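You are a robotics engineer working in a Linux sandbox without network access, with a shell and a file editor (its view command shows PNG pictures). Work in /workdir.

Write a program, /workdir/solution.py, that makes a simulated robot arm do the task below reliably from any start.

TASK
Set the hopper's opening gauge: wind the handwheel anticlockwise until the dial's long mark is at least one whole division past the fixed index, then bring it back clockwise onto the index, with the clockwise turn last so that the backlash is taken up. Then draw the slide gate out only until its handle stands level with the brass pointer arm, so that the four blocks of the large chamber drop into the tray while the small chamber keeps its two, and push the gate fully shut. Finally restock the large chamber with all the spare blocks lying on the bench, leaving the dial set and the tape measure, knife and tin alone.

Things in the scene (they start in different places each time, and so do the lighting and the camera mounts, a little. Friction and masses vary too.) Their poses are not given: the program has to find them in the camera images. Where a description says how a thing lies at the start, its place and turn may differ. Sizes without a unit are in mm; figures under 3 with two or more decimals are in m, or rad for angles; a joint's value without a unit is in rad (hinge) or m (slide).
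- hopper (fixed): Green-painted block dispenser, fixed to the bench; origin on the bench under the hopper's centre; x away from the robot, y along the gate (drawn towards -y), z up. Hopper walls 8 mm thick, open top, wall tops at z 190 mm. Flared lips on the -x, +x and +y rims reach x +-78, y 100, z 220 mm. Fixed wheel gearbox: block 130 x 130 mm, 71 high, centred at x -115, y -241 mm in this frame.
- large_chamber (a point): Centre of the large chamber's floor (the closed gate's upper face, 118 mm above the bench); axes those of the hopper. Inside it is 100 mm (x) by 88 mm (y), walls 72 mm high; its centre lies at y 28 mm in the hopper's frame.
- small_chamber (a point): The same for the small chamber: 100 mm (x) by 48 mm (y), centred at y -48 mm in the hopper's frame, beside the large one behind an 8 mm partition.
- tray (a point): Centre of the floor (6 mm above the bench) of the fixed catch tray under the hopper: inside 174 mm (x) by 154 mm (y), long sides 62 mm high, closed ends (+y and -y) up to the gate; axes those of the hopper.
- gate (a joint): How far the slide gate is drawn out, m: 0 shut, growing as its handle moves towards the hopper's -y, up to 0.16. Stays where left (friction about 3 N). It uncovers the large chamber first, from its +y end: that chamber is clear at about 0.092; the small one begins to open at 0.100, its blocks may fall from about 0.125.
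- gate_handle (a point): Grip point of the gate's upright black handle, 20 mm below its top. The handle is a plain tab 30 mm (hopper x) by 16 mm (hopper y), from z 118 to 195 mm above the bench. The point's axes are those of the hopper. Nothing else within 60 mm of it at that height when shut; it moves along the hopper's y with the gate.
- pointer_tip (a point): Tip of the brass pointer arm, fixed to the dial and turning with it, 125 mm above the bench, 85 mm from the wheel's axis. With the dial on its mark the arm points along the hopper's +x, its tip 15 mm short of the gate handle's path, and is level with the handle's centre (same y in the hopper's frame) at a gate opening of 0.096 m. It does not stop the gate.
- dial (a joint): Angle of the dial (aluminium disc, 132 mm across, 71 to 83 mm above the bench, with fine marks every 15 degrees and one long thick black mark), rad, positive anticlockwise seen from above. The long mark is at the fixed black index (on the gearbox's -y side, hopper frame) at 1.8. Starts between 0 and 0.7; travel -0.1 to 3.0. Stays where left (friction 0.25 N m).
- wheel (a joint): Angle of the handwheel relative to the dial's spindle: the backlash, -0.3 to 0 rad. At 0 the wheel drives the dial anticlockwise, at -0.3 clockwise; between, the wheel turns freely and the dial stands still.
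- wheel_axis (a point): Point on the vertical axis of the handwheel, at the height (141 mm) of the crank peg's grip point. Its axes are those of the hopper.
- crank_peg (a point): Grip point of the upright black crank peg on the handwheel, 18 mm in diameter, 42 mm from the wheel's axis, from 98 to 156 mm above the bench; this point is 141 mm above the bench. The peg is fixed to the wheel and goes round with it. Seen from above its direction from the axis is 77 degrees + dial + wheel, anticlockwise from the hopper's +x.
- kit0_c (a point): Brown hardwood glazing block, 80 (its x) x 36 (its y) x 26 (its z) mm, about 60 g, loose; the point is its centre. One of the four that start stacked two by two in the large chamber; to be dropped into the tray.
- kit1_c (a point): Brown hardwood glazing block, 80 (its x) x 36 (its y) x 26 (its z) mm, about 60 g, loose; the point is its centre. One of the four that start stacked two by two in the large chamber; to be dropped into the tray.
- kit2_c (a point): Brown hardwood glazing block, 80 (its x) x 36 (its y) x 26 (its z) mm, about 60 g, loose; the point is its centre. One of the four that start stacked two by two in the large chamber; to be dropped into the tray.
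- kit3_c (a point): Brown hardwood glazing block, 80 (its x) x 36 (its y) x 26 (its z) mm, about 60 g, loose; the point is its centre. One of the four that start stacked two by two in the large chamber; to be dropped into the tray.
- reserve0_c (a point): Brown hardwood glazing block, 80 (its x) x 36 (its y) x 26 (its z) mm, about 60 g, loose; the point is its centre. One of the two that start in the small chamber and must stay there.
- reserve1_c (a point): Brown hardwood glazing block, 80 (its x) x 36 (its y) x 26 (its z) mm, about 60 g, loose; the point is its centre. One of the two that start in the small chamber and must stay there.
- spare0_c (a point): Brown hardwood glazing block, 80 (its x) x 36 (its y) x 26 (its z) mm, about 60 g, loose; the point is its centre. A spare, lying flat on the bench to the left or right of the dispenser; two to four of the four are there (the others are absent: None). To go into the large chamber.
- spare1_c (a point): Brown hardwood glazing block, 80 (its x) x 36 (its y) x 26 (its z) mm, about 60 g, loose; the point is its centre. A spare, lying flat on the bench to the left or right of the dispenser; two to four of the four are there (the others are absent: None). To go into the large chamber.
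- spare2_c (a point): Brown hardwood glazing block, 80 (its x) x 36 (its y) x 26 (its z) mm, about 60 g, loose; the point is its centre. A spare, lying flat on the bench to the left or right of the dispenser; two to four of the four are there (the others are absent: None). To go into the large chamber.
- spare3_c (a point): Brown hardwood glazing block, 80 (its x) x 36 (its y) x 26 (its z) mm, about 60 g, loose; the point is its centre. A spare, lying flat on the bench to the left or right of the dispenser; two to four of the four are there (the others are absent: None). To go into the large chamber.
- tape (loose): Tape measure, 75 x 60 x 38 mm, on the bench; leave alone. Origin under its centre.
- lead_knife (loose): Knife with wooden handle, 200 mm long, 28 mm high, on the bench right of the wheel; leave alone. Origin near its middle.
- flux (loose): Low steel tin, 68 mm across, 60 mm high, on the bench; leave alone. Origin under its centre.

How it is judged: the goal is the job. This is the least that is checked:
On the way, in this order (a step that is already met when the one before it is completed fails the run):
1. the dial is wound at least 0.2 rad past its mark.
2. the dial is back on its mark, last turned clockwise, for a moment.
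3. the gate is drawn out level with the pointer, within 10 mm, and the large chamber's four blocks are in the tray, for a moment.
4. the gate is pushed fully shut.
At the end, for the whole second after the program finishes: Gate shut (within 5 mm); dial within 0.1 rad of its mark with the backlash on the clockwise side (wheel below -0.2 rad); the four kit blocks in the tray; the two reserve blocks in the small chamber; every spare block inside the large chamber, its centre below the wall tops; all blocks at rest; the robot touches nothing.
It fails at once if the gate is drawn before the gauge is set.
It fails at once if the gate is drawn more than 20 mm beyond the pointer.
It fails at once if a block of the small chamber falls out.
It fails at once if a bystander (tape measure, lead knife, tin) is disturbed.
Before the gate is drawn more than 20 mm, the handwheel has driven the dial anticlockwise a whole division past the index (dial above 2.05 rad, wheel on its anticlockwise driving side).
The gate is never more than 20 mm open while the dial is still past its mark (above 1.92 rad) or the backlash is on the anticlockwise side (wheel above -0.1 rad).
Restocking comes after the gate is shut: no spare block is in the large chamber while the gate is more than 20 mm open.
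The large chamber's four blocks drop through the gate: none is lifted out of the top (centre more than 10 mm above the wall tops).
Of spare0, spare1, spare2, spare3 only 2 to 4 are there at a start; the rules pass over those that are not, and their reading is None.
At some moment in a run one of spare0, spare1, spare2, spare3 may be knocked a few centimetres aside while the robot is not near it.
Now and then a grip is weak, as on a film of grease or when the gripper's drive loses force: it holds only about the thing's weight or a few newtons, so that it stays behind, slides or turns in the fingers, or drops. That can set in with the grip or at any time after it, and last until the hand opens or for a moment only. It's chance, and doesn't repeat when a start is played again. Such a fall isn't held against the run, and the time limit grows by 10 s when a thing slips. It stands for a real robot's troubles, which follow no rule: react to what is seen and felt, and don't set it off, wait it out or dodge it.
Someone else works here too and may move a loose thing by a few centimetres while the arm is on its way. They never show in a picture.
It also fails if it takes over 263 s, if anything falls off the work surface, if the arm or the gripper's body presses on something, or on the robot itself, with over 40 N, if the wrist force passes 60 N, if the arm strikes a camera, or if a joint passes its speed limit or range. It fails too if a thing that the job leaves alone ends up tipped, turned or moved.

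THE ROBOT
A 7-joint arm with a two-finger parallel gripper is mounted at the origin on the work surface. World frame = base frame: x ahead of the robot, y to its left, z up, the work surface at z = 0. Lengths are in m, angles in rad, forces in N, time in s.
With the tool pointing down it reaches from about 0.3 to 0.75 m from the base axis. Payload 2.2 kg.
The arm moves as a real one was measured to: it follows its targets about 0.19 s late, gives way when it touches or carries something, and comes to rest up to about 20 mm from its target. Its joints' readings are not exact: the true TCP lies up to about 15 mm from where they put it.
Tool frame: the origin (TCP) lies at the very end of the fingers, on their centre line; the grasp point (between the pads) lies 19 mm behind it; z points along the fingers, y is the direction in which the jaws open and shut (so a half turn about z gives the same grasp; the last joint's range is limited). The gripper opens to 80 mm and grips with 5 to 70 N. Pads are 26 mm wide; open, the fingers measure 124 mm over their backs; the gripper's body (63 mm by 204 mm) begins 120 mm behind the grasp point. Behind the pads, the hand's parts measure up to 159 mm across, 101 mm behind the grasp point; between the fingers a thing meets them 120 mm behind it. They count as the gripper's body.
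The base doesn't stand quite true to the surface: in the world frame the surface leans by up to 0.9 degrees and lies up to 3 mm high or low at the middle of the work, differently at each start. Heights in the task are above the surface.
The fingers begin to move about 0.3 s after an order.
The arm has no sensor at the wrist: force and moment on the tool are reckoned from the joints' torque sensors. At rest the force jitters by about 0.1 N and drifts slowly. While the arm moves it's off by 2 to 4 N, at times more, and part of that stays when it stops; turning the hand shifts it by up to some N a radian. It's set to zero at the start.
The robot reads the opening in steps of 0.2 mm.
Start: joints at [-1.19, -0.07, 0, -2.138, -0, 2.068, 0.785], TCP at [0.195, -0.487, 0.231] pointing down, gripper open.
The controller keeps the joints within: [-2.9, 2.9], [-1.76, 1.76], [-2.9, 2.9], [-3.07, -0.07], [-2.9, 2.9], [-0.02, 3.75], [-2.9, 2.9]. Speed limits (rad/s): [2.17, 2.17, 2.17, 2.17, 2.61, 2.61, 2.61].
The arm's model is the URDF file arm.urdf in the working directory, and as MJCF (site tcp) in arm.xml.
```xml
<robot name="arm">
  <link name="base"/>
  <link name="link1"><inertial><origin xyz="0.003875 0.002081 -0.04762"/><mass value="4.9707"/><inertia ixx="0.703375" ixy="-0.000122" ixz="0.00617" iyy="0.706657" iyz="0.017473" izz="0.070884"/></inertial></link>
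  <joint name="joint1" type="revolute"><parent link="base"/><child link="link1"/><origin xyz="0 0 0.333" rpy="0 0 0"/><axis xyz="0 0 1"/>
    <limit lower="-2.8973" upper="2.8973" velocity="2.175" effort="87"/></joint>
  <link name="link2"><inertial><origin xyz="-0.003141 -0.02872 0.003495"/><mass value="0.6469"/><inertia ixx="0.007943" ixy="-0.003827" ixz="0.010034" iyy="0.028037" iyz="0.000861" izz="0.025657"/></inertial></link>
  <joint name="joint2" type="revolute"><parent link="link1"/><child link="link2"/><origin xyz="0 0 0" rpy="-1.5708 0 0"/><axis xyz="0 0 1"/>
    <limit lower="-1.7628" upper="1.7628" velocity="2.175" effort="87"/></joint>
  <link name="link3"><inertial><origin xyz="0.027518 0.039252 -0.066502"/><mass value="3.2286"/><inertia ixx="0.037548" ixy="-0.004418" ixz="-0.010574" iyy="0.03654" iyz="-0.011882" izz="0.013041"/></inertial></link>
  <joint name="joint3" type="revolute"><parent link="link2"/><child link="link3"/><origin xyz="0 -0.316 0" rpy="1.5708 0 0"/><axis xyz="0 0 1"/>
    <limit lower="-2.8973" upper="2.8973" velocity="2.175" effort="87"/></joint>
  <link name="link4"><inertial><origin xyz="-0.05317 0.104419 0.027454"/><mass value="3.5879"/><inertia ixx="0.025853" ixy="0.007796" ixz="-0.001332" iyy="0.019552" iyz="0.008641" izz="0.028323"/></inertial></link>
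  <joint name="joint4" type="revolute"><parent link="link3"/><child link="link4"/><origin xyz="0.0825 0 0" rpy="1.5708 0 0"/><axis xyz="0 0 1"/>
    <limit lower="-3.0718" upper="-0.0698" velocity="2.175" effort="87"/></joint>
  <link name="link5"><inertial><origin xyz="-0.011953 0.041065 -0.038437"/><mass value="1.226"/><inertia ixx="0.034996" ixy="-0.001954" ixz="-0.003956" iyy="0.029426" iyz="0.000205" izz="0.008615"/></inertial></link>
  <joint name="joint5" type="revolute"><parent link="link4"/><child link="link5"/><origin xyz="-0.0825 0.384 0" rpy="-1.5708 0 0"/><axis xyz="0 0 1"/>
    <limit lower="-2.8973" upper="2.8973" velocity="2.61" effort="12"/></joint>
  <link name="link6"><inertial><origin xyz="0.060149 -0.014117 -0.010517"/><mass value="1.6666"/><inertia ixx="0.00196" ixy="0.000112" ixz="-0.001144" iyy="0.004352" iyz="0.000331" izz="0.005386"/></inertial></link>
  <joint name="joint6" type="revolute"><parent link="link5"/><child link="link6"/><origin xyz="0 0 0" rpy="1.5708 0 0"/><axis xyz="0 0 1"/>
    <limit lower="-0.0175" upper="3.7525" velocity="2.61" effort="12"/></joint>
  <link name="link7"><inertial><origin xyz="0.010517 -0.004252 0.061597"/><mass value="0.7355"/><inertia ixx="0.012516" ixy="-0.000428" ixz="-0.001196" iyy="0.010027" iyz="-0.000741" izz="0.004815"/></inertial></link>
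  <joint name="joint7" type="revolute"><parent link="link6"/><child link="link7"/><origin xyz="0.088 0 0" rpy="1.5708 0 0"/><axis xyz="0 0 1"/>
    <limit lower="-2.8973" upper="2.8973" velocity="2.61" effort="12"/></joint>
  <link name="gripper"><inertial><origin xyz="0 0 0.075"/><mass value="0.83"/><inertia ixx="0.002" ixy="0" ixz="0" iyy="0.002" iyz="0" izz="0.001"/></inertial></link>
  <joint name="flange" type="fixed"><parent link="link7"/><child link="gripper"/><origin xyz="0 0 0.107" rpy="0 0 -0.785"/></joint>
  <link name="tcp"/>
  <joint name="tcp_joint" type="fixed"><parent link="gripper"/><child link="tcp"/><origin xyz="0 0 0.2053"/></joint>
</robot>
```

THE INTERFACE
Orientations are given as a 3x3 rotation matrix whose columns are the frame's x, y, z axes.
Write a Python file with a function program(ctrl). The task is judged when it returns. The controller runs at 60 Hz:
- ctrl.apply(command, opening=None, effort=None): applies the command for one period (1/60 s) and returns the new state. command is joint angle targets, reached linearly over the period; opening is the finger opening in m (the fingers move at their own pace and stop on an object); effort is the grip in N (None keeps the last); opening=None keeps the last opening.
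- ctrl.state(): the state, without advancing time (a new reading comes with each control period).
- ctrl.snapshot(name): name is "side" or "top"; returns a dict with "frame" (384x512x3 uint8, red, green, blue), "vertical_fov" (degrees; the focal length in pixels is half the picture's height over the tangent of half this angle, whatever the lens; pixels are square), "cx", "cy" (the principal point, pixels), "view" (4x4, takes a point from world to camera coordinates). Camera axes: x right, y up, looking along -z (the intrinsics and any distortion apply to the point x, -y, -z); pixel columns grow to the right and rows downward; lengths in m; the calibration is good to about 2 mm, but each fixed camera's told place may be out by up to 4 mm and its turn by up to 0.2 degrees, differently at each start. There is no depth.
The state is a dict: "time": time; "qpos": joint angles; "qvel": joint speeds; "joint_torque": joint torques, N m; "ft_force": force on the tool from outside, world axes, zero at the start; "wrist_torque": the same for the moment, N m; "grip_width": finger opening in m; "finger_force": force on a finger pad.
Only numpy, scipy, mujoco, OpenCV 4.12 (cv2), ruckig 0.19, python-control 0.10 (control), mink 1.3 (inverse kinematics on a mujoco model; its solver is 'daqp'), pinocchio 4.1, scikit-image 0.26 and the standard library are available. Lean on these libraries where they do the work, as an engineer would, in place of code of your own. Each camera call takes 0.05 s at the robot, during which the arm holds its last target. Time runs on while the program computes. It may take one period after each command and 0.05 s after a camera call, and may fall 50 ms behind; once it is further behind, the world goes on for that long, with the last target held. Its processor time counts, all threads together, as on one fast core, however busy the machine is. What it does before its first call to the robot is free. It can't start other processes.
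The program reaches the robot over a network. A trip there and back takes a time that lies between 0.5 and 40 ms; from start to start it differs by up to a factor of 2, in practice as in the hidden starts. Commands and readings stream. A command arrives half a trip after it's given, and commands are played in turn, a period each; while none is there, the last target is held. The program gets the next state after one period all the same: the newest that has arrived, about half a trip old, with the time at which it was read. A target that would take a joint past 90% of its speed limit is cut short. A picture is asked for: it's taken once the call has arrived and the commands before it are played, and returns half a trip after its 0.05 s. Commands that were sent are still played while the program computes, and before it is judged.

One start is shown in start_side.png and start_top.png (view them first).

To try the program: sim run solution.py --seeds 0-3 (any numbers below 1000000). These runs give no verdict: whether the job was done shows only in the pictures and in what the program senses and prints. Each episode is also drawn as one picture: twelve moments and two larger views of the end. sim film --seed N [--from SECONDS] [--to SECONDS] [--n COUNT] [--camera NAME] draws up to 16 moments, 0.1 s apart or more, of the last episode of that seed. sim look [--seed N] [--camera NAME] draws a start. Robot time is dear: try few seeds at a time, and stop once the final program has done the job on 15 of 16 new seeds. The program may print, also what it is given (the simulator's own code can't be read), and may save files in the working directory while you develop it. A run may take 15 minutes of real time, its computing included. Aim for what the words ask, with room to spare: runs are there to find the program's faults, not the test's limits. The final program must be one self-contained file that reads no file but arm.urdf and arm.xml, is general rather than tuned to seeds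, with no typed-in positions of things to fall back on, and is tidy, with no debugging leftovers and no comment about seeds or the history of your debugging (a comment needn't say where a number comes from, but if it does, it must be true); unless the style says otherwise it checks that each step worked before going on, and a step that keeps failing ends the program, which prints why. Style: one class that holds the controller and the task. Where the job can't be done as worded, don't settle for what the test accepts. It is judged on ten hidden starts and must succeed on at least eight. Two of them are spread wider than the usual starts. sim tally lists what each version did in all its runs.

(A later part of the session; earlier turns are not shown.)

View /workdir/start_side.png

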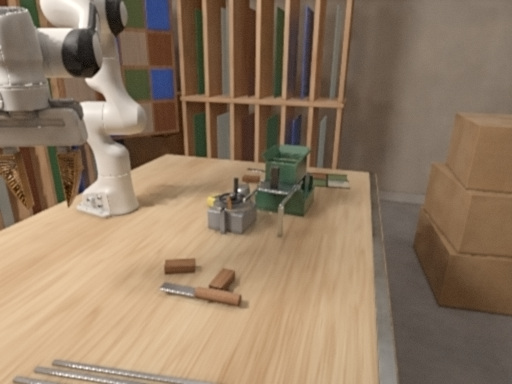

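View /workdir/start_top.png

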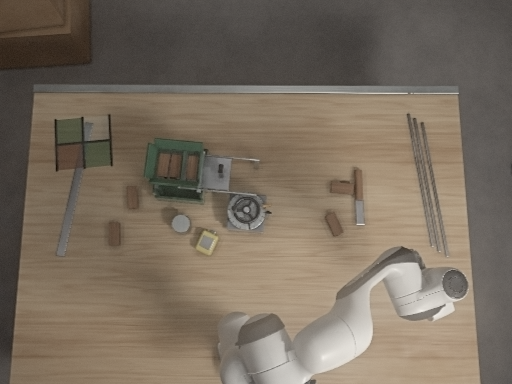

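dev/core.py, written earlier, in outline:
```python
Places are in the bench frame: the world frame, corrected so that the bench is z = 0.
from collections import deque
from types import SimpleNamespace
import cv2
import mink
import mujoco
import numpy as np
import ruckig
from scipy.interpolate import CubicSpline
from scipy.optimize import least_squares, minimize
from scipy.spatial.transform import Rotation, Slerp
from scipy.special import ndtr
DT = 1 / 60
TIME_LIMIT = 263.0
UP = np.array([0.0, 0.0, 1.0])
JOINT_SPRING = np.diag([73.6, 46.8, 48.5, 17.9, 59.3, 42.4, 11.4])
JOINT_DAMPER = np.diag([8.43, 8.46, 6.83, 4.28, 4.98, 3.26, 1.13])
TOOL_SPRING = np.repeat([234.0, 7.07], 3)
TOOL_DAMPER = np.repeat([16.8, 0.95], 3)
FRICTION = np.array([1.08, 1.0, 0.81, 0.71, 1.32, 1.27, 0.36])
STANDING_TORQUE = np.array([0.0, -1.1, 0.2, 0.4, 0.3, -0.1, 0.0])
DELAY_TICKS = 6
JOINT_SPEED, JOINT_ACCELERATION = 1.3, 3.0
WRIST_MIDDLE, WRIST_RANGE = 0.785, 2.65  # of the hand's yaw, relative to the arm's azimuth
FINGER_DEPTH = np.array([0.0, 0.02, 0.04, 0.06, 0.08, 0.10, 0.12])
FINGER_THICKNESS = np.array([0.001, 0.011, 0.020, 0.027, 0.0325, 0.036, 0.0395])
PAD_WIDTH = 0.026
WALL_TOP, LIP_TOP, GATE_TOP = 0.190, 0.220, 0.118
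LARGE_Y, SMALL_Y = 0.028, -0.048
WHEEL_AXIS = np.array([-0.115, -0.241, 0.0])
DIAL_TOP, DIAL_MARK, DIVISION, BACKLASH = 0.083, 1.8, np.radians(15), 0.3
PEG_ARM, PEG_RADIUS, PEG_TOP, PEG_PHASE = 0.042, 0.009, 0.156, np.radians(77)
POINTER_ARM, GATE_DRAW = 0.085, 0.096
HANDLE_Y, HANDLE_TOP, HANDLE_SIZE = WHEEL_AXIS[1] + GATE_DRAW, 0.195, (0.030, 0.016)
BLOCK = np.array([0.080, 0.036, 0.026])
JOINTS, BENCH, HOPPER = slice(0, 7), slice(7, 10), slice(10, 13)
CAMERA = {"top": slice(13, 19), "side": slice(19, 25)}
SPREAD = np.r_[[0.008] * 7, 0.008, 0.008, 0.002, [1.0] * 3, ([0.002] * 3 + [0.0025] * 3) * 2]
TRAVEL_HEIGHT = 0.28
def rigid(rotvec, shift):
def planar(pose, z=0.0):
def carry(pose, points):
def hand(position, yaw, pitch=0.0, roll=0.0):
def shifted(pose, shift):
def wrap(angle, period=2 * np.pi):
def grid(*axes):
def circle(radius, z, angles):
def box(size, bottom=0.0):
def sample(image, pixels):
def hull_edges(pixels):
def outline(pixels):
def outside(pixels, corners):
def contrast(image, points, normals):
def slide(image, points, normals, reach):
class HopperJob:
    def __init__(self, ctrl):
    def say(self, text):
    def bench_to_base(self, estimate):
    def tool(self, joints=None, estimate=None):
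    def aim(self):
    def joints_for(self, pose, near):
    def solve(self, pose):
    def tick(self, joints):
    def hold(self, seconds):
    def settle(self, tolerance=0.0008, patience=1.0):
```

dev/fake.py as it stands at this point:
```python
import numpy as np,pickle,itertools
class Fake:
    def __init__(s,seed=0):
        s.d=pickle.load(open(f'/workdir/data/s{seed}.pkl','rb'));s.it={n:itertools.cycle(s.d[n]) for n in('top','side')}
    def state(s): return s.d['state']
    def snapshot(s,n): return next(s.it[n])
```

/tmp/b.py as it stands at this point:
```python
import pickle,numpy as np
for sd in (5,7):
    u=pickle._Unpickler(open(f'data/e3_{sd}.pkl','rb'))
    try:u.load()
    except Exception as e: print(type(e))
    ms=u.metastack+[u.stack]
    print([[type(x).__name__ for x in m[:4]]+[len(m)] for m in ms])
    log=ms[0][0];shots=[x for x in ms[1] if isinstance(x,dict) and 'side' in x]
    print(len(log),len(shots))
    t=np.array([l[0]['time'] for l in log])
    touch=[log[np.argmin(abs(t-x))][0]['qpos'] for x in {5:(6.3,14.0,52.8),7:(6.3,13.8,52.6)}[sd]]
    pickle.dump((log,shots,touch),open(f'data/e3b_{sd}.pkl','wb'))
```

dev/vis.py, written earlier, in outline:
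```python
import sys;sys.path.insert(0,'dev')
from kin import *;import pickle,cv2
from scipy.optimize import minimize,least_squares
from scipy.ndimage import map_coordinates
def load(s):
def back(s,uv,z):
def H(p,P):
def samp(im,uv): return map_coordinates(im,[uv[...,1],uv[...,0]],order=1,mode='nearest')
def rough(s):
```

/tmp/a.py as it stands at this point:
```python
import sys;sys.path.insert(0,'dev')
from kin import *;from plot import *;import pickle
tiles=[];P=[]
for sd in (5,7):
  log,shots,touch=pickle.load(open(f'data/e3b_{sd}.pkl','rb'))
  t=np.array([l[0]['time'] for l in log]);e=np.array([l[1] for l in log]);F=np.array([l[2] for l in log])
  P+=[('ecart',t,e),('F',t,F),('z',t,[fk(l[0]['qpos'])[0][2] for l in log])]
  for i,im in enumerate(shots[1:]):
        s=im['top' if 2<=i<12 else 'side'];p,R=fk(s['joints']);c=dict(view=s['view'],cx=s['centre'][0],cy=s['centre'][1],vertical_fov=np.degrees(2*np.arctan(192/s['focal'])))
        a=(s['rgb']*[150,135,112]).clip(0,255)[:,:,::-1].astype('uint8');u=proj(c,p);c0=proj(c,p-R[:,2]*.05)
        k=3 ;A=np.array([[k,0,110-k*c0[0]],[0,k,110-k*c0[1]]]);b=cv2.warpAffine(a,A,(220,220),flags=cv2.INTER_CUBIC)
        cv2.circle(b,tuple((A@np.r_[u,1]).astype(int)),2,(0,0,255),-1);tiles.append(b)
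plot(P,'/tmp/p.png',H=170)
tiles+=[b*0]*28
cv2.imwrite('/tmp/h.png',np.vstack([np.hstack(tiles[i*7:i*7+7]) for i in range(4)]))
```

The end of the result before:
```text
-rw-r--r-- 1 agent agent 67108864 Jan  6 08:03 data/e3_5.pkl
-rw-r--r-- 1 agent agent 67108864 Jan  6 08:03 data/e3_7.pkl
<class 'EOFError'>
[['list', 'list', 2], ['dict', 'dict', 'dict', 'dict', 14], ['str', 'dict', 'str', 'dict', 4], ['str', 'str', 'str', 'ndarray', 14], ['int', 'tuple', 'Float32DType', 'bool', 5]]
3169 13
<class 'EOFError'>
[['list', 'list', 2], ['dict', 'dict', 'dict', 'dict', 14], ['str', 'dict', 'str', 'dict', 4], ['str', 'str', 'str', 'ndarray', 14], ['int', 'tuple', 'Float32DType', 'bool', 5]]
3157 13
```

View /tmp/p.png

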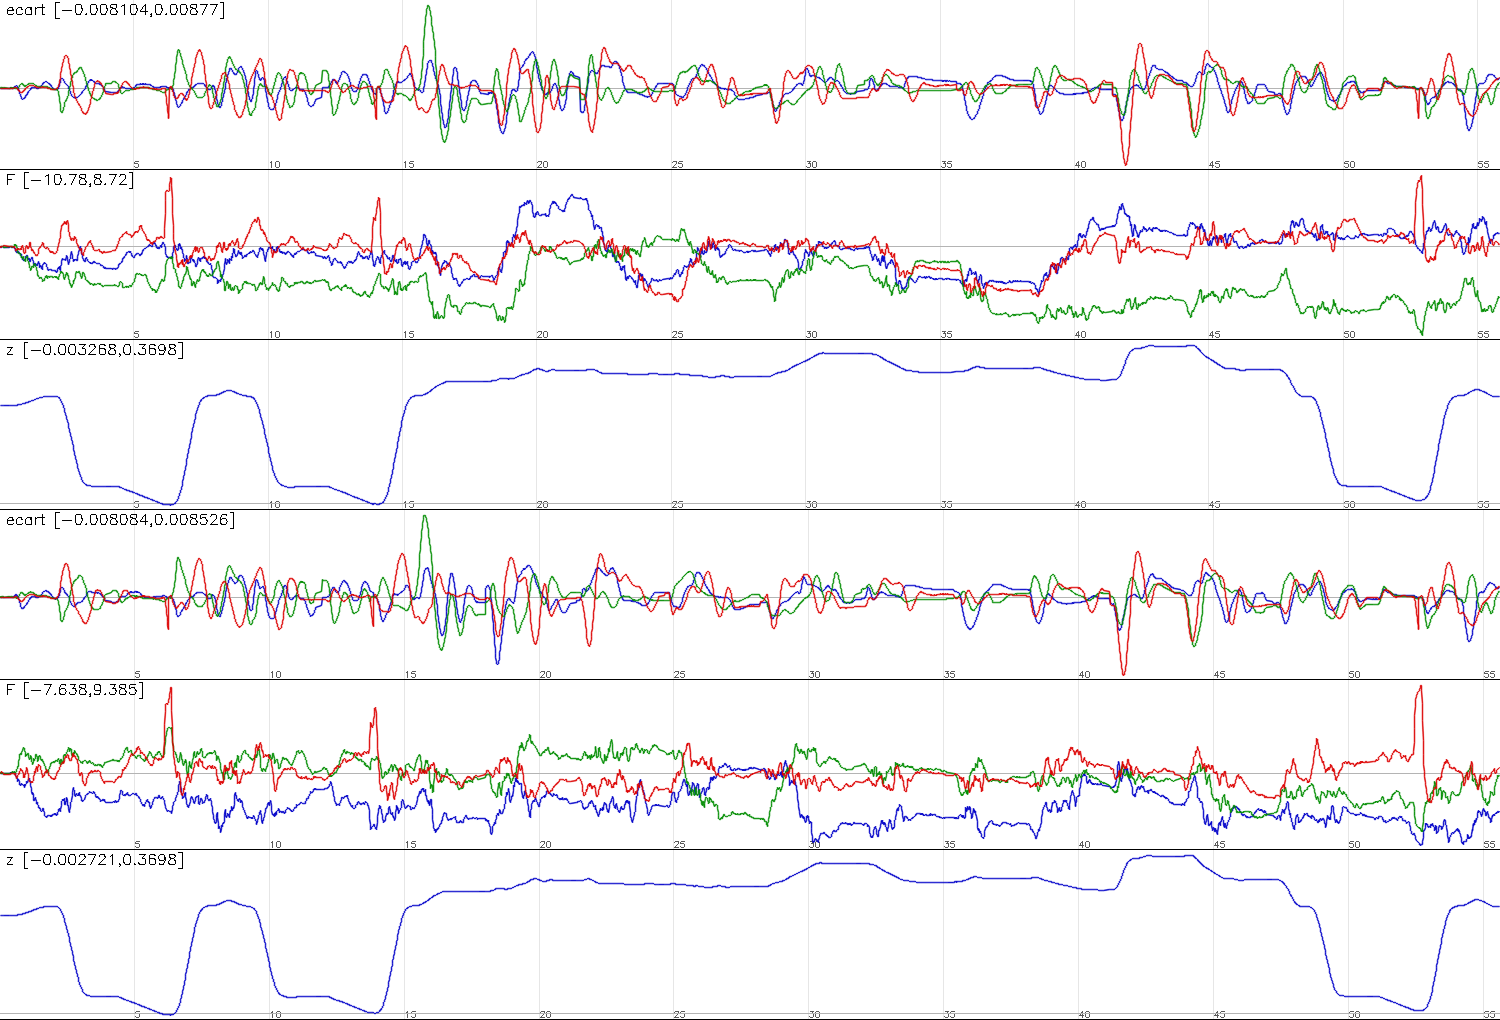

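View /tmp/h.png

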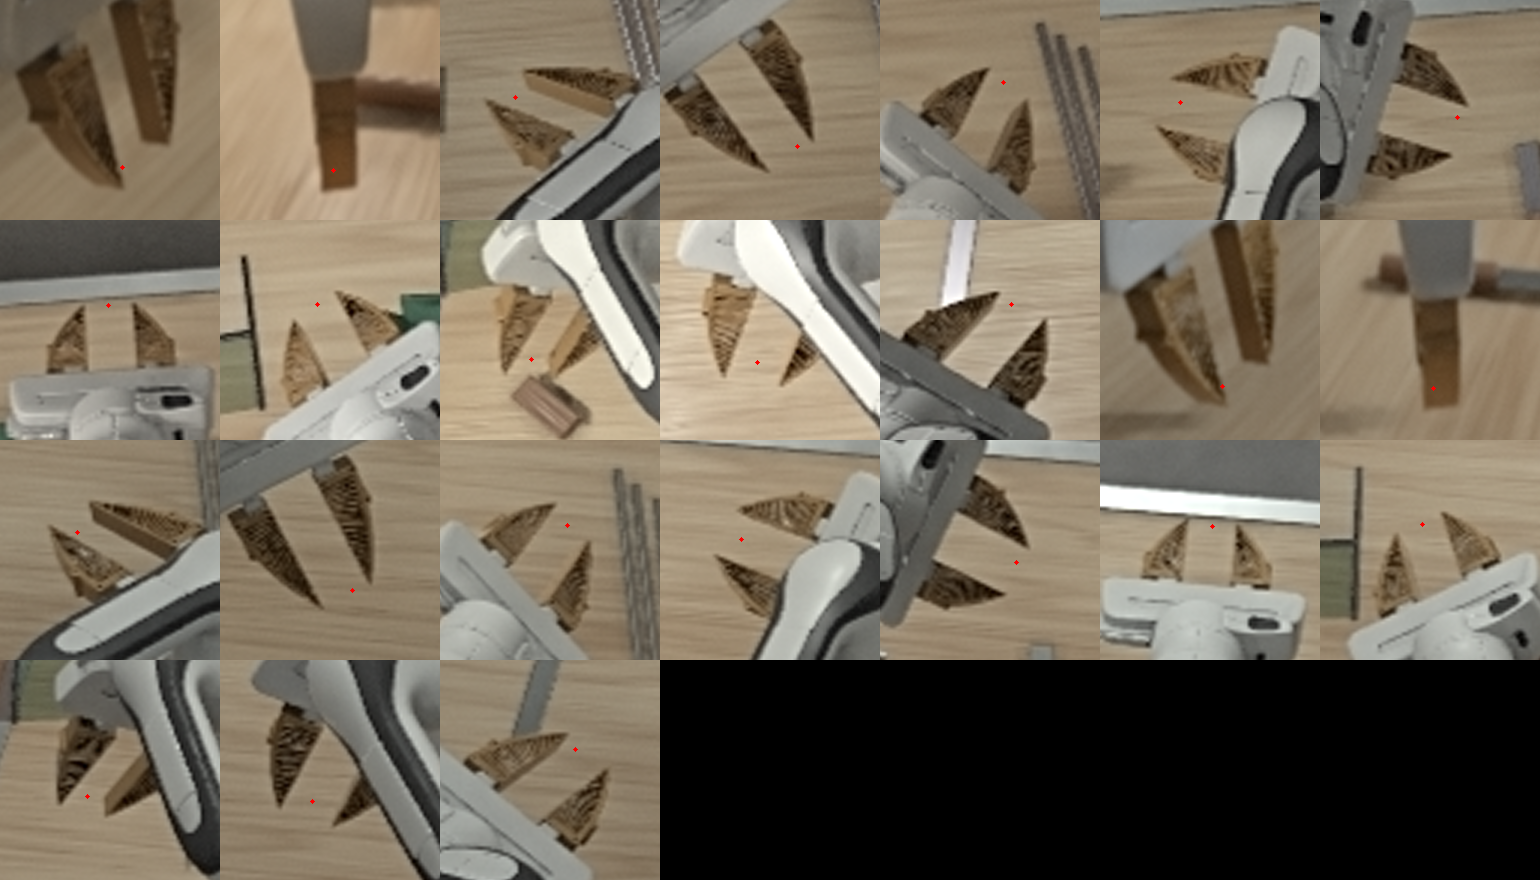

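```bash
cd /workdir; cat > dev/p3_calib.py <<'E'

    # ------------------------------------------------------------------ calibration

    def hopper(self, estimate=None):
        return planar((self.estimate if estimate is None else estimate)[HOPPER])

    def refit(self):
        """Fit joint offsets, camera errors, the bench and the hopper to all that was observed."""
        def residuals(scaled):
            misses = np.hstack([observation(scaled * SPREAD) for observation in self.observations])
            return np.r_[misses / (1 + (misses / 3) ** 2) ** 0.25, scaled]

        fit = least_squares(residuals, self.estimate / SPREAD, x_scale="jac", ftol=1e-3, max_nfev=8)
        self.estimate = fit.x * SPREAD

    def note_sighting(self, shot, place, shift, noise):
        """Record that the point `place(estimate)` is seen `shift` pixels from where it was expected."""
        pixel = self.project(shot, place(self.estimate)) + shift
        self.observations.append(lambda x: (self.project(shot, place(x), x) - pixel) / noise)

    def sight_fingers(self, shot, empty):
        """Find the open fingers' tips in a picture; `empty` is the same view without them."""
        tool = self.tool(shot.joints)
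        wedges = []
        for side in (-1, 1):
            corners = np.array([[x, side * (shot.width / 2 + y), -depth]
                                for depth, thickness in zip(FINGER_DEPTH, FINGER_THICKNESS)
                                for y in (0, thickness) for x in (-PAD_WIDTH / 2, PAD_WIDTH / 2)])
            wedges.append(self.project(shot, carry(tool, corners)))
        tip, root = self.project(shot, carry(tool, [[0, 0, 0], [0, 0, -0.06]]))
        points, normals = [], []
        for wedge, other in (wedges, wedges[::-1]):
            edge, normal = outline(wedge)
            keep = ((edge - root) @ (tip - root) > 0) & (outside(edge, other) > 1.5)
            points.append(edge[keep])
            normals.append(normal[keep])
        blue = np.minimum(shot.rgb[..., 2], 1.2 * empty.rgb[..., 2]) / (empty.rgb[..., 2] + 0.05)
        orange = -(blue + np.clip(shot.blueness - empty.blueness, -0.5, 0.1))
        reach = 10 if shot.name == "top" else 16
        shift, strength = slide(orange, np.vstack(points), np.vstack(normals), reach)
        if strength < 0.15:
            return False
        self.note_sighting(shot, lambda x: carry(self.tool(shot.joints, x), [0, 0, -0.03]), shift,
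                           0.25 if shot.name == "top" else 0.5)
        self.dbg = shift, strength
        return True

    def note_touch(self):
        joints = self.state["qpos"].copy()
        self.observations.append(lambda x: self.tool(joints, x)[2, 3] / 0.0006)

    def find_hopper(self, top):
        """First guess of the hopper's pose, from its green lips and the dark ring of the wheel."""
        _, _, stats, centres = cv2.connectedComponentsWithStats((top.redness < -0.24).astype(np.uint8))
        if len(stats) < 2 or stats[1:, cv2.CC_STAT_AREA].max() < 300:
            raise RuntimeError("the hopper is not to be seen")
        middle = self.unproject(top, centres[1 + stats[1:, cv2.CC_STAT_AREA].argmax()], 0.16)
        along, angles = np.linspace(-0.05, 0.05, 8), np.linspace(0, 2 * np.pi, 16, endpoint=False)
        inner, outer = (np.vstack([grid([0.078 + step], along, [LIP_TOP]), grid(along, [0.1 + step], [LIP_TOP])])
                        for step in (-0.004, 0.004))
        dial, rim, hub = (WHEEL_AXIS + circle(radius, z, angles)
                          for radius, z in ((0.056, DIAL_TOP), (PEG_ARM, 0.1), (0.005, 0.11)))
        shifts = middle + grid(np.arange(-0.028, 0.045, 0.004), np.arange(-0.044, 0.033, 0.004), [0.0])
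        shifts[:, 2] = 0.0
        shade = np.log(top.light + 0.05)
        best = -np.inf
        for yaw in np.arange(-0.5, 0.5, 0.02):
            def mean(image, points):
                places = carry(planar([0, 0, yaw]), points) + shifts[:, None]
                return sample(image, self.project(top, places)).mean(1)

            scores = (6 * (mean(top.redness, outer) - mean(top.redness, inner))
                      + mean(shade, dial) + mean(shade, hub) - 2 * mean(shade, rim))
            if scores.max() > best:
                best = scores.max()
                self.estimate[HOPPER] = *shifts[scores.argmax(), :2], yaw

    def sight_edge(self, shot, image, start, end, inside, noise):
        """Measure a straight edge of the dispenser; `image` is higher on the side of `inside`."""
        hopper = self.hopper()
        first, last, inner = self.project(shot, carry(hopper, [start, end, inside]))
        normal = (last - first)[::-1] * [1, -1] / np.linalg.norm(last - first)
        normal *= np.sign(normal @ (first - inner))
        reach = 2.5 if shot.name == "top" else 5.0
        offsets = np.arange(-reach, reach + 0.01, 0.05)
        scores = contrast(image, np.linspace(first, last, 15) + offsets[:, None, None] * normal, normal)
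        if not 0 < scores.argmax() < len(offsets) - 1:
            return
        offset = np.average(offsets, weights=np.maximum(scores - 0.75 * scores.max(), 0) + 1e-12)
        middle = (np.array(start) + end) / 2
        seen = self.project(shot, carry(hopper, middle)) @ normal + offset
        self.observations.append(
            lambda x: (self.project(shot, carry(self.hopper(x), middle), x) @ normal - seen) / noise)

    def sight_dispenser(self, top, side):
        """Measure the dispenser's edges and the wheel's hub."""
        box_middle = WHEEL_AXIS + UP * 0.035
        handle = [0, HANDLE_Y, HANDLE_TOP]
        for shot, image, start, end, inside, noise in (
                (top, -top.red, (0.078, -0.07, LIP_TOP), (0.078, 0.0, LIP_TOP), (0, 0, LIP_TOP), 0.3),
                (top, -top.red, (0.078, 0.0, LIP_TOP), (0.078, 0.07, LIP_TOP), (0, 0, LIP_TOP), 0.3),
                (top, -top.red, (-0.045, 0.1, LIP_TOP), (0.045, 0.1, LIP_TOP), (0, 0, LIP_TOP), 0.3),
                (top, -top.light, (-0.01, HANDLE_Y + 0.008, HANDLE_TOP), (0.01, HANDLE_Y + 0.008, HANDLE_TOP), handle, 0.3),
                (top, -top.light, (-0.01, HANDLE_Y - 0.008, HANDLE_TOP), (0.01, HANDLE_Y - 0.008, HANDLE_TOP), handle, 0.3),
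                (top, -top.light, (0.015, HANDLE_Y - 0.004, HANDLE_TOP), (0.015, HANDLE_Y + 0.004, HANDLE_TOP), handle, 0.3),
                (top, top.blue, (-0.17, -0.176, 0.071), (-0.08, -0.176, 0.071), box_middle, 0.3),
                (top, top.blue, (-0.175, -0.306, 0.071), (-0.14, -0.306, 0.071), box_middle, 0.3),
                (side, side.blue, (-0.175, -0.306, 0.0), (-0.135, -0.306, 0.0), box_middle, 0.5),
                (side, side.blue, (-0.095, -0.306, 0.0), (-0.055, -0.306, 0.0), box_middle, 0.5),
                (side, -side.light, (-0.175, -0.306, 0.0), (-0.135, -0.306, 0.0), box_middle, 0.5),
                (side, -side.light, (-0.095, -0.306, 0.0), (-0.055, -0.306, 0.0), box_middle, 0.5),
                (side, -side.light, (-0.18, -0.306, 0.01), (-0.18, -0.306, 0.06), box_middle, 0.5),
                (side, -side.light, (0.0, -0.083, 0.0), (0.08, -0.083, 0.0), (0, -0.083, 0.05), 0.5),
                (side, -side.red, (-0.058, -0.08, 0.14), (-0.058, -0.08, 0.185), (0, -0.08, 0.16), 0.5),
                (side, -side.red, (-0.045, 0.1, LIP_TOP), (0.045, 0.1, LIP_TOP), (0, 0.1, 0.1), 0.5)):
            self.sight_edge(shot, image, start, end, inside, noise)
        angles = np.linspace(0, 2 * np.pi, 32, endpoint=False)
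        for image, radius, z in ((top.light, 0.011, 0.11), (-top.light, 0.046, 0.098)):
            centre = WHEEL_AXIS + UP * z
            edge, normals = outline(self.project(top, carry(self.hopper(), centre + circle(radius, 0, angles))))
            shift, _ = slide(np.clip(image, -1.3, 1.3), edge, normals, 2)
            self.note_sighting(top, lambda x, centre=centre: carry(self.hopper(x), centre), shift, 0.3)
E
cat dev/p1_head.py dev/p2_motion.py dev/p3_calib.py > dev/core.py; cat > /tmp/a.py <<'E'
import sys,time,pickle;sys.path.insert(0,'dev')
from core import *;from fake import Fake
np.set_printoptions(precision=2,suppress=True,linewidth=170)
def mk(d):
    s=SimpleNamespace(**d);r,g,b=cv2.split(s.rgb.astype('float32'));s.rgb=s.rgb.astype('float32');s.light=(r+g+b)/3;s.red,s.blue=r-g,b-g;sm=cv2.GaussianBlur(s.light,(0,0),1)+.03;s.redness,s.blueness=s.red/sm,s.blue/sm;return s
for sd in (5,7):
    log,shots,touch=pickle.load(open(f'data/e3b_{sd}.pkl','rb'));j=HopperJob(Fake(sd))
    for i,s in enumerate(shots[1:]):
        n='top' if i>=2 else 'side';t=time.time();print(i,j.sight_fingers(mk(s[n]),mk(shots[0][n])),j.dbg,round(time.time()-t,3))
    for q in touch: j.state=dict(qpos=q);j.note_touch()
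    t=time.time();j.refit();print(time.time()-t,j.estimate*1000);O=j.observations
    for i,o in enumerate(O):
        r=o(j.estimate);x=j.estimate;j.observations=O[:i]+O[i+1:];j.refit();print(i,r,'loo',o(j.estimate));j.estimate=x
R=[]
for sd in range(20):
    j=HopperJob(Fake(sd));top=j.shoot('top',4);side=j.shoot('side',4);t=time.time();j.find_hopper(top);t1=time.time();j.sight_dispenser(top,side);j.refit()
    r=np.hstack([o(j.estimate) for o in j.observations]);print(sd,j.estimate[HOPPER]*1000,len(r),r,round(t1-t,2),round(time.time()-t1,2))
    if len(r)==20:R.append(r)
print(np.mean(R,0));print(np.std(R,0))
E
python /tmp/a.py
```

```text
0 True (array([ 2.5, -1.7]), np.float32(0.57593703)) 0.034
1 True (array([ 0.4, -2.1]), np.float32(0.5277891)) 0.009
2 True (array([-2.7, -1.1]), np.float32(0.48038837)) 0.007
3 True (array([-4. ,  1.3]), np.float32(0.5513232)) 0.007
4 True (array([-1.2,  2.3]), np.float32(0.63009876)) 0.007
5 True (array([-2.3,  0.9]), np.float32(0.45302147)) 0.008
6 True (array([-2.6,  3.1]), np.float32(0.7304507)) 0.008
7 True (array([-0.2,  2.5]), np.float32(0.59327835)) 0.008
8 True (array([0.9, 2.7]), np.float32(0.50183475)) 0.008
9 True (array([-1.8,  1.9]), np.float32(0.4524132)) 0.008
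10 True (array([-1.6,  2.9]), np.float32(0.4451405)) 0.008
11 True (array([1.9, 2.8]), np.float32(0.76523256)) 0.008
0.1430203914642334 [-2.12  0.56  5.79 -9.5  21.97 -2.82  0.   12.58 -2.27 -0.14 -0.   -0.    0.   -0.44  0.51 -0.11 -0.18 -1.09 -2.74  1.08  0.62 -0.23 -1.43  2.05 -0.68]
0 [-0.08 -0.04] loo [-0.26 -0.07]
1 [0.32 0.39] loo [0.84 0.92]
2 [-0.47  0.04] loo [-0.81  0.03]
3 [1.67 1.99] loo [2.5 2.9]
4 [-0.08 -0.14] loo [-0.14 -0.2 ]
5 [-1.19 -0.38] loo [-1.67 -0.53]
6 [-0.02 -1.  ] loo [-0.11 -1.36]
7 [-0.25  0.06] loo [-0.33  0.08]
8 [ 0.69 -0.69] loo [ 1.53 -0.94]
9 [-0.04  1.27] loo [-0.03  1.71]
10 [ 0.59 -1.4 ] loo [ 0.84 -2.24]
11 [-0.73  0.55] loo [-1.63  1.4 ]
12 -0.19912391193165158 loo -3.983563211143709
13 0.06129603749533486 loo 0.9472516958022728
14 0.10899675258611567 loo 5.9083458455639
0 True (array([ 3.2, -1.8]), np.float32(0.5583893)) 0.031
1 True (array([ 1.1, -1.8]), np.float32(0.5360605)) 0.014
2 True (array([-2.1, -2.9]), np.float32(0.54966635)) 0.007
3 True (array([-3.7, -0.9]), np.float32(0.6324219)) 0.009
4 True (array([-1.1,  0.5]), np.float32(0.40442014)) 0.007
5 True (array([-2.7, -0.9]), np.float32(0.5162592)) 0.008
6 True (array([-2.8,  1.4]), np.float32(0.7745877)) 0.008
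7 True (array([-0.6,  1.6]), np.float32(0.4592112)) 0.01
8 True (array([0.7, 2.6]), np.float32(0.39646304)) 0.013
9 True (array([-2. ,  1.2]), np.float32(0.690042)) 0.014
10 True (array([-1.6,  2.2]), np.float32(0.65047365)) 0.014
11 True (array([1.8, 3.2]), np.float32(0.45424825)) 0.013
0.14035820960998535 [ 0.03  2.64  7.19 -9.17 23.38 -2.93 -0.   12.12 -8.17  0.64 -0.   -0.   -0.    0.8  -0.58  0.8   0.4  -0.12 -1.16  1.1   0.7  -0.82 -1.69  2.01 -0.36]
0 [-0.    0.48] loo [-0.12  1.09]
1 [ 0.3  -0.09] loo [ 0.9  -0.33]
2 [ 0.09 -0.97] loo [ 0.15 -1.77]
3 [1.73 2.83] loo [2.61 3.85]
4 [-0.84  0.55] loo [-1.34  0.71]
5 [0.12 0.19] loo [0.18 0.27]
6 [-0.89 -0.28] loo [-1.36 -0.51]
7 [-0.3  -0.13] loo [-0.41 -0.15]
8 [ 0.09 -1.32] loo [ 0.12 -1.66]
9 [-0.18  1.38] loo [-0.18  1.84]
10 [ 0.66 -1.01] loo [ 0.97 -1.75]
11 [-0.32 -0.12] loo [-0.65 -0.17]
12 -0.3988251237249334 loo -7.816504633385906
13 0.329854077747971 loo 5.003924697716878
14 0.16096198372936676 loo 8.333727029760592
0 [622.35 219.73 -91.65] 19 [ 1.33  0.22 -0.95  2.79 -1.26 -1.82 -0.17  4.84  4.15 -0.62 -1.16  0.91 -2.13 -1.4  -0.08  1.98 -0.52 -0.01  0.84] 0.08 0.09
1 [630.73 266.03 185.02] 18 [-0.32  0.66  0.2   1.07  3.92  6.45  4.95  4.27 -1.99 -1.12  0.18 -1.76  0.11 -0.02  1.1  -0.95 -0.8   4.06] 0.09 0.1
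2 [659.43 107.07 -82.04] 20 [ 1.22  1.61 -2.16  4.14 -1.87 -2.27 -2.46  0.65  4.63  4.44 -0.87 -1.69 -0.82 -1.49  1.67 -0.32  1.14  1.1  -2.81 -0.46] 0.08 0.11
3 [515.87  67.49  59.4 ] 17 [-2.04  1.77 -0.19  1.6   0.87  5.13  4.99  4.78 -1.   -3.21  0.45 -1.    0.62  0.43  1.08 -1.48  0.08] 0.08 0.1
4 [533.08  54.88 -79.42] 19 [ 1.63  0.52  1.46 -1.13 -1.16  2.64  7.83  6.06  4.63  0.62 -7.68  1.19 -3.14 -2.32  0.71  1.07 -0.24  0.78  2.41] 0.09 0.1
5 [615.36 204.02 -13.55] 19 [ 2.32  1.   -0.31  2.41 -1.92 -1.54 -1.78  4.63  4.8  -7.3  -0.54 -0.69 -1.23  1.07 -0.37  1.73 -0.11  0.03  1.26] 0.09 0.1
6 [664.92 196.89 -73.92] 19 [-1.54  0.39 -4.81  5.2  -8.56  4.67  1.06  2.68  3.6  -2.95 -1.63  3.42  0.34 -4.49  0.49 -1.5  -3.12 -1.35 -2.44] 0.09 0.08
7 [571.95 202.08 -44.5 ] 18 [-2.88  1.18 -1.68  0.79  1.31  6.77  6.91  6.47 -8.25 -1.86  0.73 -0.2  -0.75 -0.04  0.54  1.77 -0.55 -0.64] 0.09 0.08
8 [571.89 262.96 143.81] 20 [ 2.43  1.16  4.53  1.02 -1.2  -1.74 -0.05  5.86  4.71  4.97 -0.33 -0.63  0.89 -1.91 -1.14  0.99  0.74  0.34  1.49  0.7 ] 0.09 0.08
9 [559.11 203.88 146.34] 18 [ 2.27  0.7  -1.62  1.81 -1.26 -1.5   4.77  5.08 -0.8  -0.77 -2.42 -1.86  2.51  0.15  2.55  0.19 -0.27  0.59] 0.09 0.09
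10 [ 657.64   18.71 -262.28] 16 [ -1.93  -1.03  -2.33   1.26  -1.68   3.27  -0.78   0.28 -11.74   0.6    0.08  -1.37   0.4   -2.81  -0.79  -2.1 ] 0.09 0.07
11 [511.67  18.71 -88.16] 19 [ 1.21  0.53  1.4  -0.93 -0.34  1.19  6.95  6.03  4.63  0.48 -3.41  1.55 -2.35 -1.59  1.04  0.14 -0.28  0.83  4.69] 0.1 0.1
12 [595.04 235.11 -48.74] 18 [ 0.12  2.14  1.02  0.01  2.93 -0.25  3.56  4.07 -1.72 -0.71  0.25 -0.96 -0.45  0.25  0.65 -0.18  2.42  0.53] 0.1 0.08
13 [691.86 142.79 -21.49] 20 [ 2.63  1.34 -1.09  2.71 -2.17 -1.81 -1.85  3.56  6.23  5.36 -2.12 -0.49 -1.72 -2.05  1.3  -0.34  0.5   0.71 -1.5   1.07] 0.09 0.08
14 [556.43   9.   164.77] 16 [ 4.61 -4.75  0.14  0.27  2.48  4.49  3.57 -1.01 -1.59 -1.03 -0.18  0.71  0.47  1.23  0.94 -1.02] 0.09 0.08
15 [ 620.52  100.77 -116.57] 20 [-0.08  0.17  4.64  0.32  0.99  0.66  1.54  7.96  4.35  3.56 -1.12 -1.63  1.96 -1.31 -2.19  0.3  -0.74  0.96  1.26 -0.03] 0.09 0.1
16 [597.46 156.72   5.27] 19 [ 0.84  1.23  1.53 -0.69 -0.79  1.33  4.6   4.47  4.33 -0.58 -0.73 -0.07 -1.54  0.33  0.67  0.16  0.47  0.95  0.55] 0.09 0.08
17 [ 703.51  130.28 -155.2 ] 18 [ 0.31  0.4  -1.68 -3.87 -0.33 -1.34  0.69  4.47 -7.08 -1.23  3.91  1.91 -7.93  0.97  2.98 -0.76  0.9  -0.22] 0.09 0.1
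18 [562.81 196.82 -68.56] 19 [ 1.55  0.03 -0.36  2.02 -1.92 -0.68  1.11  4.97  4.45 -0.46 -1.22  1.66 -1.65 -2.57  0.23  2.47 -0.2   2.15  1.43] 0.09 0.09
19 [ 567.61  139.24 -111.29] 18 [ 4.25 -0.02  0.94  1.    1.7   8.15  3.44  3.61 -1.77 -1.39  0.32 -0.75 -0.57  0.1  -0.56  0.41  0.8   0.71] 0.09 0.09
[ 1.55  1.07  1.48  2.05 -1.06 -1.29 -0.7   4.51  4.98  4.58 -1.11 -1.11  0.08 -1.69 -0.09  0.16  0.41  0.78 -0.39  0.32]
[1.08 0.54 3.13 1.49 1.24 1.14 1.57 2.72 0.73 0.67 0.65 0.55 1.44 0.3  1.62 0.55 0.7  0.29 1.83 0.6 ]
```

```bash
cd /workdir; cat > /tmp/b.py <<'E'
import sys,time,pickle;sys.path.insert(0,'dev')
from core import *;from fake import Fake
np.set_printoptions(precision=2,suppress=True,linewidth=170)
exec(open('/tmp/a.py').read().split('for sd in (5,7)')[0].split('\n',3)[3])
S=[]
for sd in (5,7):
    log,shots,touch=pickle.load(open(f'data/e3b_{sd}.pkl','rb'));j=HopperJob(Fake(sd));ob=[]
    t=np.array([l[0]['qpos'] for l in log]);v=np.array([l[0]['qvel'] for l in log])
    def info(q):
        k=np.argmin(abs(t-q).sum(1));d=np.zeros(7)
        for i in range(k):
            d=np.clip(d+(t[i+1]-t[i])/.002,-1,1)
        j.data.qpos[:]=q;j.data.qvel[:]=0;mujoco.mj_forward(j.model,j.data);return j.data.qfrc_bias.copy(),d
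    for i,s in enumerate(shots[1:]):
        n='top' if i>=2 else 'side';m=mk(s[n]);j.sight_fingers(m,mk(shots[0][n]));ob.append((m,j.project(m,carry(j.tool(m.joints),[0,0,-.03]))+j.dbg[0],*info(m.joints)))
    S.append((j,ob,[(q,*info(q)) for q in touch]))
sp=SPREAD.copy();sp[:7]=.015
for name,ex in (('none',[0]*17),('tip',[.002]*3+[0]*14),('sag',[0]*3+[1e-4]*4+[1e-3]*3+[0]*7),('back',[0]*10+[.002]*7),('all',[.002]*3+[1e-4]*4+[1e-3]*3+[.002]*7)):
    def res(z):
        e=z[50:]*ex;r=[]
        for k,(j,ob,tc) in enumerate(S):
            x=z[25*k:25*k+25]*sp
            for m,u,g,d in ob: r+=list((j.project(m,carry(j.tool(m.joints-e[3:10]*g-e[10:]*d,x),e[:3]+[0,0,-.03]),x)-u)/(.25 if m.name=='top' else .5))
            for q,g,d in tc: r.append(j.tool(q-e[3:10]*g-e[10:]*d,x)[2,3]/.0006)
        return np.r_[r,z]
    f=least_squares(res,np.zeros(67));print(name,(f.fun[:54]**2).sum(),(f.x**2).sum(),f.x[50:]*ex*1000);print(f.x[:10]*sp[:10]*1000,f.x[25:35]*sp[:10]*1000)
rough=np.load('data/rough.npy');R=[];ims=[]
for sd in range(20):
    j=HopperJob(Fake(sd));top=j.shoot('top',4);side=j.shoot('side',4);j.find_hopper(top);d=(j.estimate[HOPPER]-rough[sd])*1000
    j.estimate[HOPPER]=rough[sd];o=[];se=j.sight_edge
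    def spy(*a):
        n=len(j.observations);se(*a);o.append(j.observations[-1](j.estimate)*a[-1] if len(j.observations)>n else np.nan)
    j.sight_edge=spy;j.sight_dispenser(top,side);r=np.r_[o[:8],np.hstack([f(j.estimate)*.3 for f in j.observations[-2:]])];R.append(r);print(sd,d,r)
print(np.nanmedian(R,0));print(np.nanstd(R,0))
E
python /tmp/b.py
```

```text
none 30.613670998476525 19.736333641514918 [ 0. -0. -0. -0.  0.  0.  0.  0.  0.  0.  0.  0.  0.  0.  0.  0.  0.]
[-9.04  0.21 13.01 -9.87 22.26 -2.5   0.   12.54 -2.44 -0.02] [-6.6   3.09 14.29 -8.9  23.7  -2.63 -0.   12.16 -8.17  0.54]
tip 24.52568215687145 15.746448546698353 [-0.09 -0.15 -1.66 -0.    0.    0.    0.   -0.   -0.   -0.   -0.   -0.   -0.   -0.    0.    0.    0.  ]
[-3.78 -0.71  7.21 -9.03 22.76 -8.41  0.04 12.44 -2.93  0.37] [-1.34  2.03  8.48 -8.17 24.16 -8.53 -0.04 12.05 -8.7   0.97]
sag 23.73942686193951 20.701701161473583 [-0.    0.   -0.   -0.    0.04  0.03  0.05  0.67  1.66  0.    0.   -0.   -0.   -0.    0.    0.    0.  ]
[-6.36 -3.35 10.13 -9.91 22.73 -0.24 -0.   12.51 -1.64  0.41] [-3.96 -0.53 11.44 -8.99 24.17 -0.35  0.   12.12 -7.38  0.98]
back 21.52236128618744 19.649124422219675 [ 0.    0.   -0.   -0.   -0.    0.   -0.   -0.    0.   -0.    0.2   0.91  1.25  0.06  1.45  0.71  0.  ]
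[ -6.54   0.2   10.79 -11.02  21.69  -2.4   -0.    12.51  -2.59   0.05] [-7.76  3.58 15.35 -9.   24.   -2.73  0.   12.12 -8.4   0.71]
all 15.236530688851127 17.339195277229873 [-0.1  -0.11 -1.69 -0.    0.06  0.02  0.04 -0.02  0.53  0.    0.35  1.01  0.72  0.43  1.16 -0.28 -0.  ]
[ -4.26  -4.32   7.86 -10.25  22.58  -7.     0.02  12.57  -1.52   0.61] [-3.94 -1.26 11.03 -8.81 24.48 -7.19 -0.02 12.17 -7.48  1.29]
0 [-3.82  0.23 10.76] [ 1.62  1.67 -1.43 -0.25  0.66  0.09 -0.57  2.15  1.   -0.3   0.4   0.1 ]
1 [ 14.1  -0.9 -56. ] [ 1.75  1.73 -0.11 -0.09  0.29  0.69  1.01  2.1   0.8  -0.8   0.1   0.7 ]
2 [-0.66 -0.71  0.29] [-0.06 -0.27 -1.45  0.38  0.29 -0.94 -1.52   nan  1.2   0.5   0.   -0.1 ]
3 [-2.39  3.16  3.45] [-1.61   nan -0.37  0.63 -0.15 -0.43 -0.78   nan  1.2   0.1   0.6  -0.2 ]
4 [-0.58  1.01  4.4 ] [ 1.7   1.48  1.72  0.41 -0.3   0.6   1.07  2.02  0.2  -0.9   0.1   0.  ]
5 [-1.51 -0.4  -0.13] [ 1.54  1.26 -0.59  0.12 -0.02  0.19 -1.04   nan  0.9  -0.5   0.4  -0.1 ]
6 [ 21.29  -8.09 -80.82] [ 1.82  1.85  1.26  0.03 -0.13  0.4   0.89  1.6   0.2  -0.5   0.2  -0.2 ]
7 [-1.59  2.87  9.84] [  nan   nan   nan  0.98 -1.15 -0.8   0.17   nan  0.2   1.1  -0.1   0.4 ]
8 [-1.07 -0.26  1.98] [ 1.78  1.56  1.94  0.48 -0.51  0.2   0.56  1.43 -0.3  -0.3  -0.1  -0.2 ]
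9 [-2.1   0.38 14.11] [ 1.13  0.62 -1.1  -0.19  0.36 -0.15 -2.     nan  1.   -0.4   0.1  -0.2 ]
10 [  44.99  -29.21 -197.52] [ 1.43  1.3  -0.59  0.22  0.21  0.35  1.08  2.17  0.7  -0.5   0.3  -0.2 ]
11 [-3.36  0.63  9.48] [ 1.47  1.32   nan  0.69 -0.48  0.92  0.61  2.05 -0.1  -1.    0.2   0.6 ]
12 [-1.4  -0.41  0.32] [-0.72 -1.02   nan  1.43 -0.49 -0.38  1.73 -0.73 -0.5   0.2   0.    0.3 ]
13 [-2.54  2.76 18.36] [ 1.03  0.69 -0.89  0.17  0.   -0.16 -1.37  1.98  0.9  -0.3   0.3  -0.2 ]
14 [-2.42  0.77  6.18] [  nan   nan  1.74 -1.11 -0.12 -0.94  0.93   nan  0.1   1.    0.1   0.4 ]
15 [ 0.7  -0.8  -8.77] [-0.57 -0.59  2.1   0.68 -0.25 -0.19  0.85  1.99 -0.5   0.5   0.    0.4 ]
16 [-2.33  3.62 19.17] [ 0.08  0.19  1.7   0.19  0.04 -0.59  0.67  0.69 -0.1   0.5   0.2   0.7 ]
17 [  40.89  -23.33 -173.85] [ 1.29  0.96 -0.78  0.5  -0.01  0.39 -1.03  2.07  0.9  -0.5   0.3  -0.2 ]
18 [-2.37  4.35 24.48] [ 1.79  1.63  1.9   0.19 -0.2   0.48  0.49   nan  0.6  -0.3   0.6   0.1 ]
19 [ 18.87  -9.99 -84.79] [-0.66 -0.47   nan  1.67 -1.35  0.3   1.32  1.47 -0.5  -0.4   0.   -0.3 ]
[ 1.36  1.26 -0.24  0.3  -0.13  0.14  0.59  1.99  0.4  -0.3   0.15 -0.05]
[1.07 0.89 1.33 0.59 0.47 0.53 1.06 0.79 0.58 0.58 0.2  0.33]
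```

```bash
cd /workdir; cat > /tmp/a.py <<'E'
import sys;sys.path.insert(0,'dev')
from vis import *
rows=[]
for k,(x0,y0) in ((0,(135,125)),(0,(296,140)),(8,(296,140)),(6,(296,160))):
    f=load(k)['top']['frame'][y0:y0+64,x0:x0+80];y=cv2.cvtColor(f/255,cv2.COLOR_RGB2YCrCb)
    rows.append(cv2.resize(np.hstack([f[...,::-1]]+[np.repeat(a[...,None],3,2) for a in (y[...,0]*350,128+(y[...,1]-.53)*1600,128+(y[...,2]-.46)*1600)]).clip(0,255).astype('uint8'),None,fx=5,fy=5,interpolation=0))
cv2.imwrite('/tmp/h.png',np.vstack(rows))
E
python /tmp/a.py
```

View /tmp/h.png

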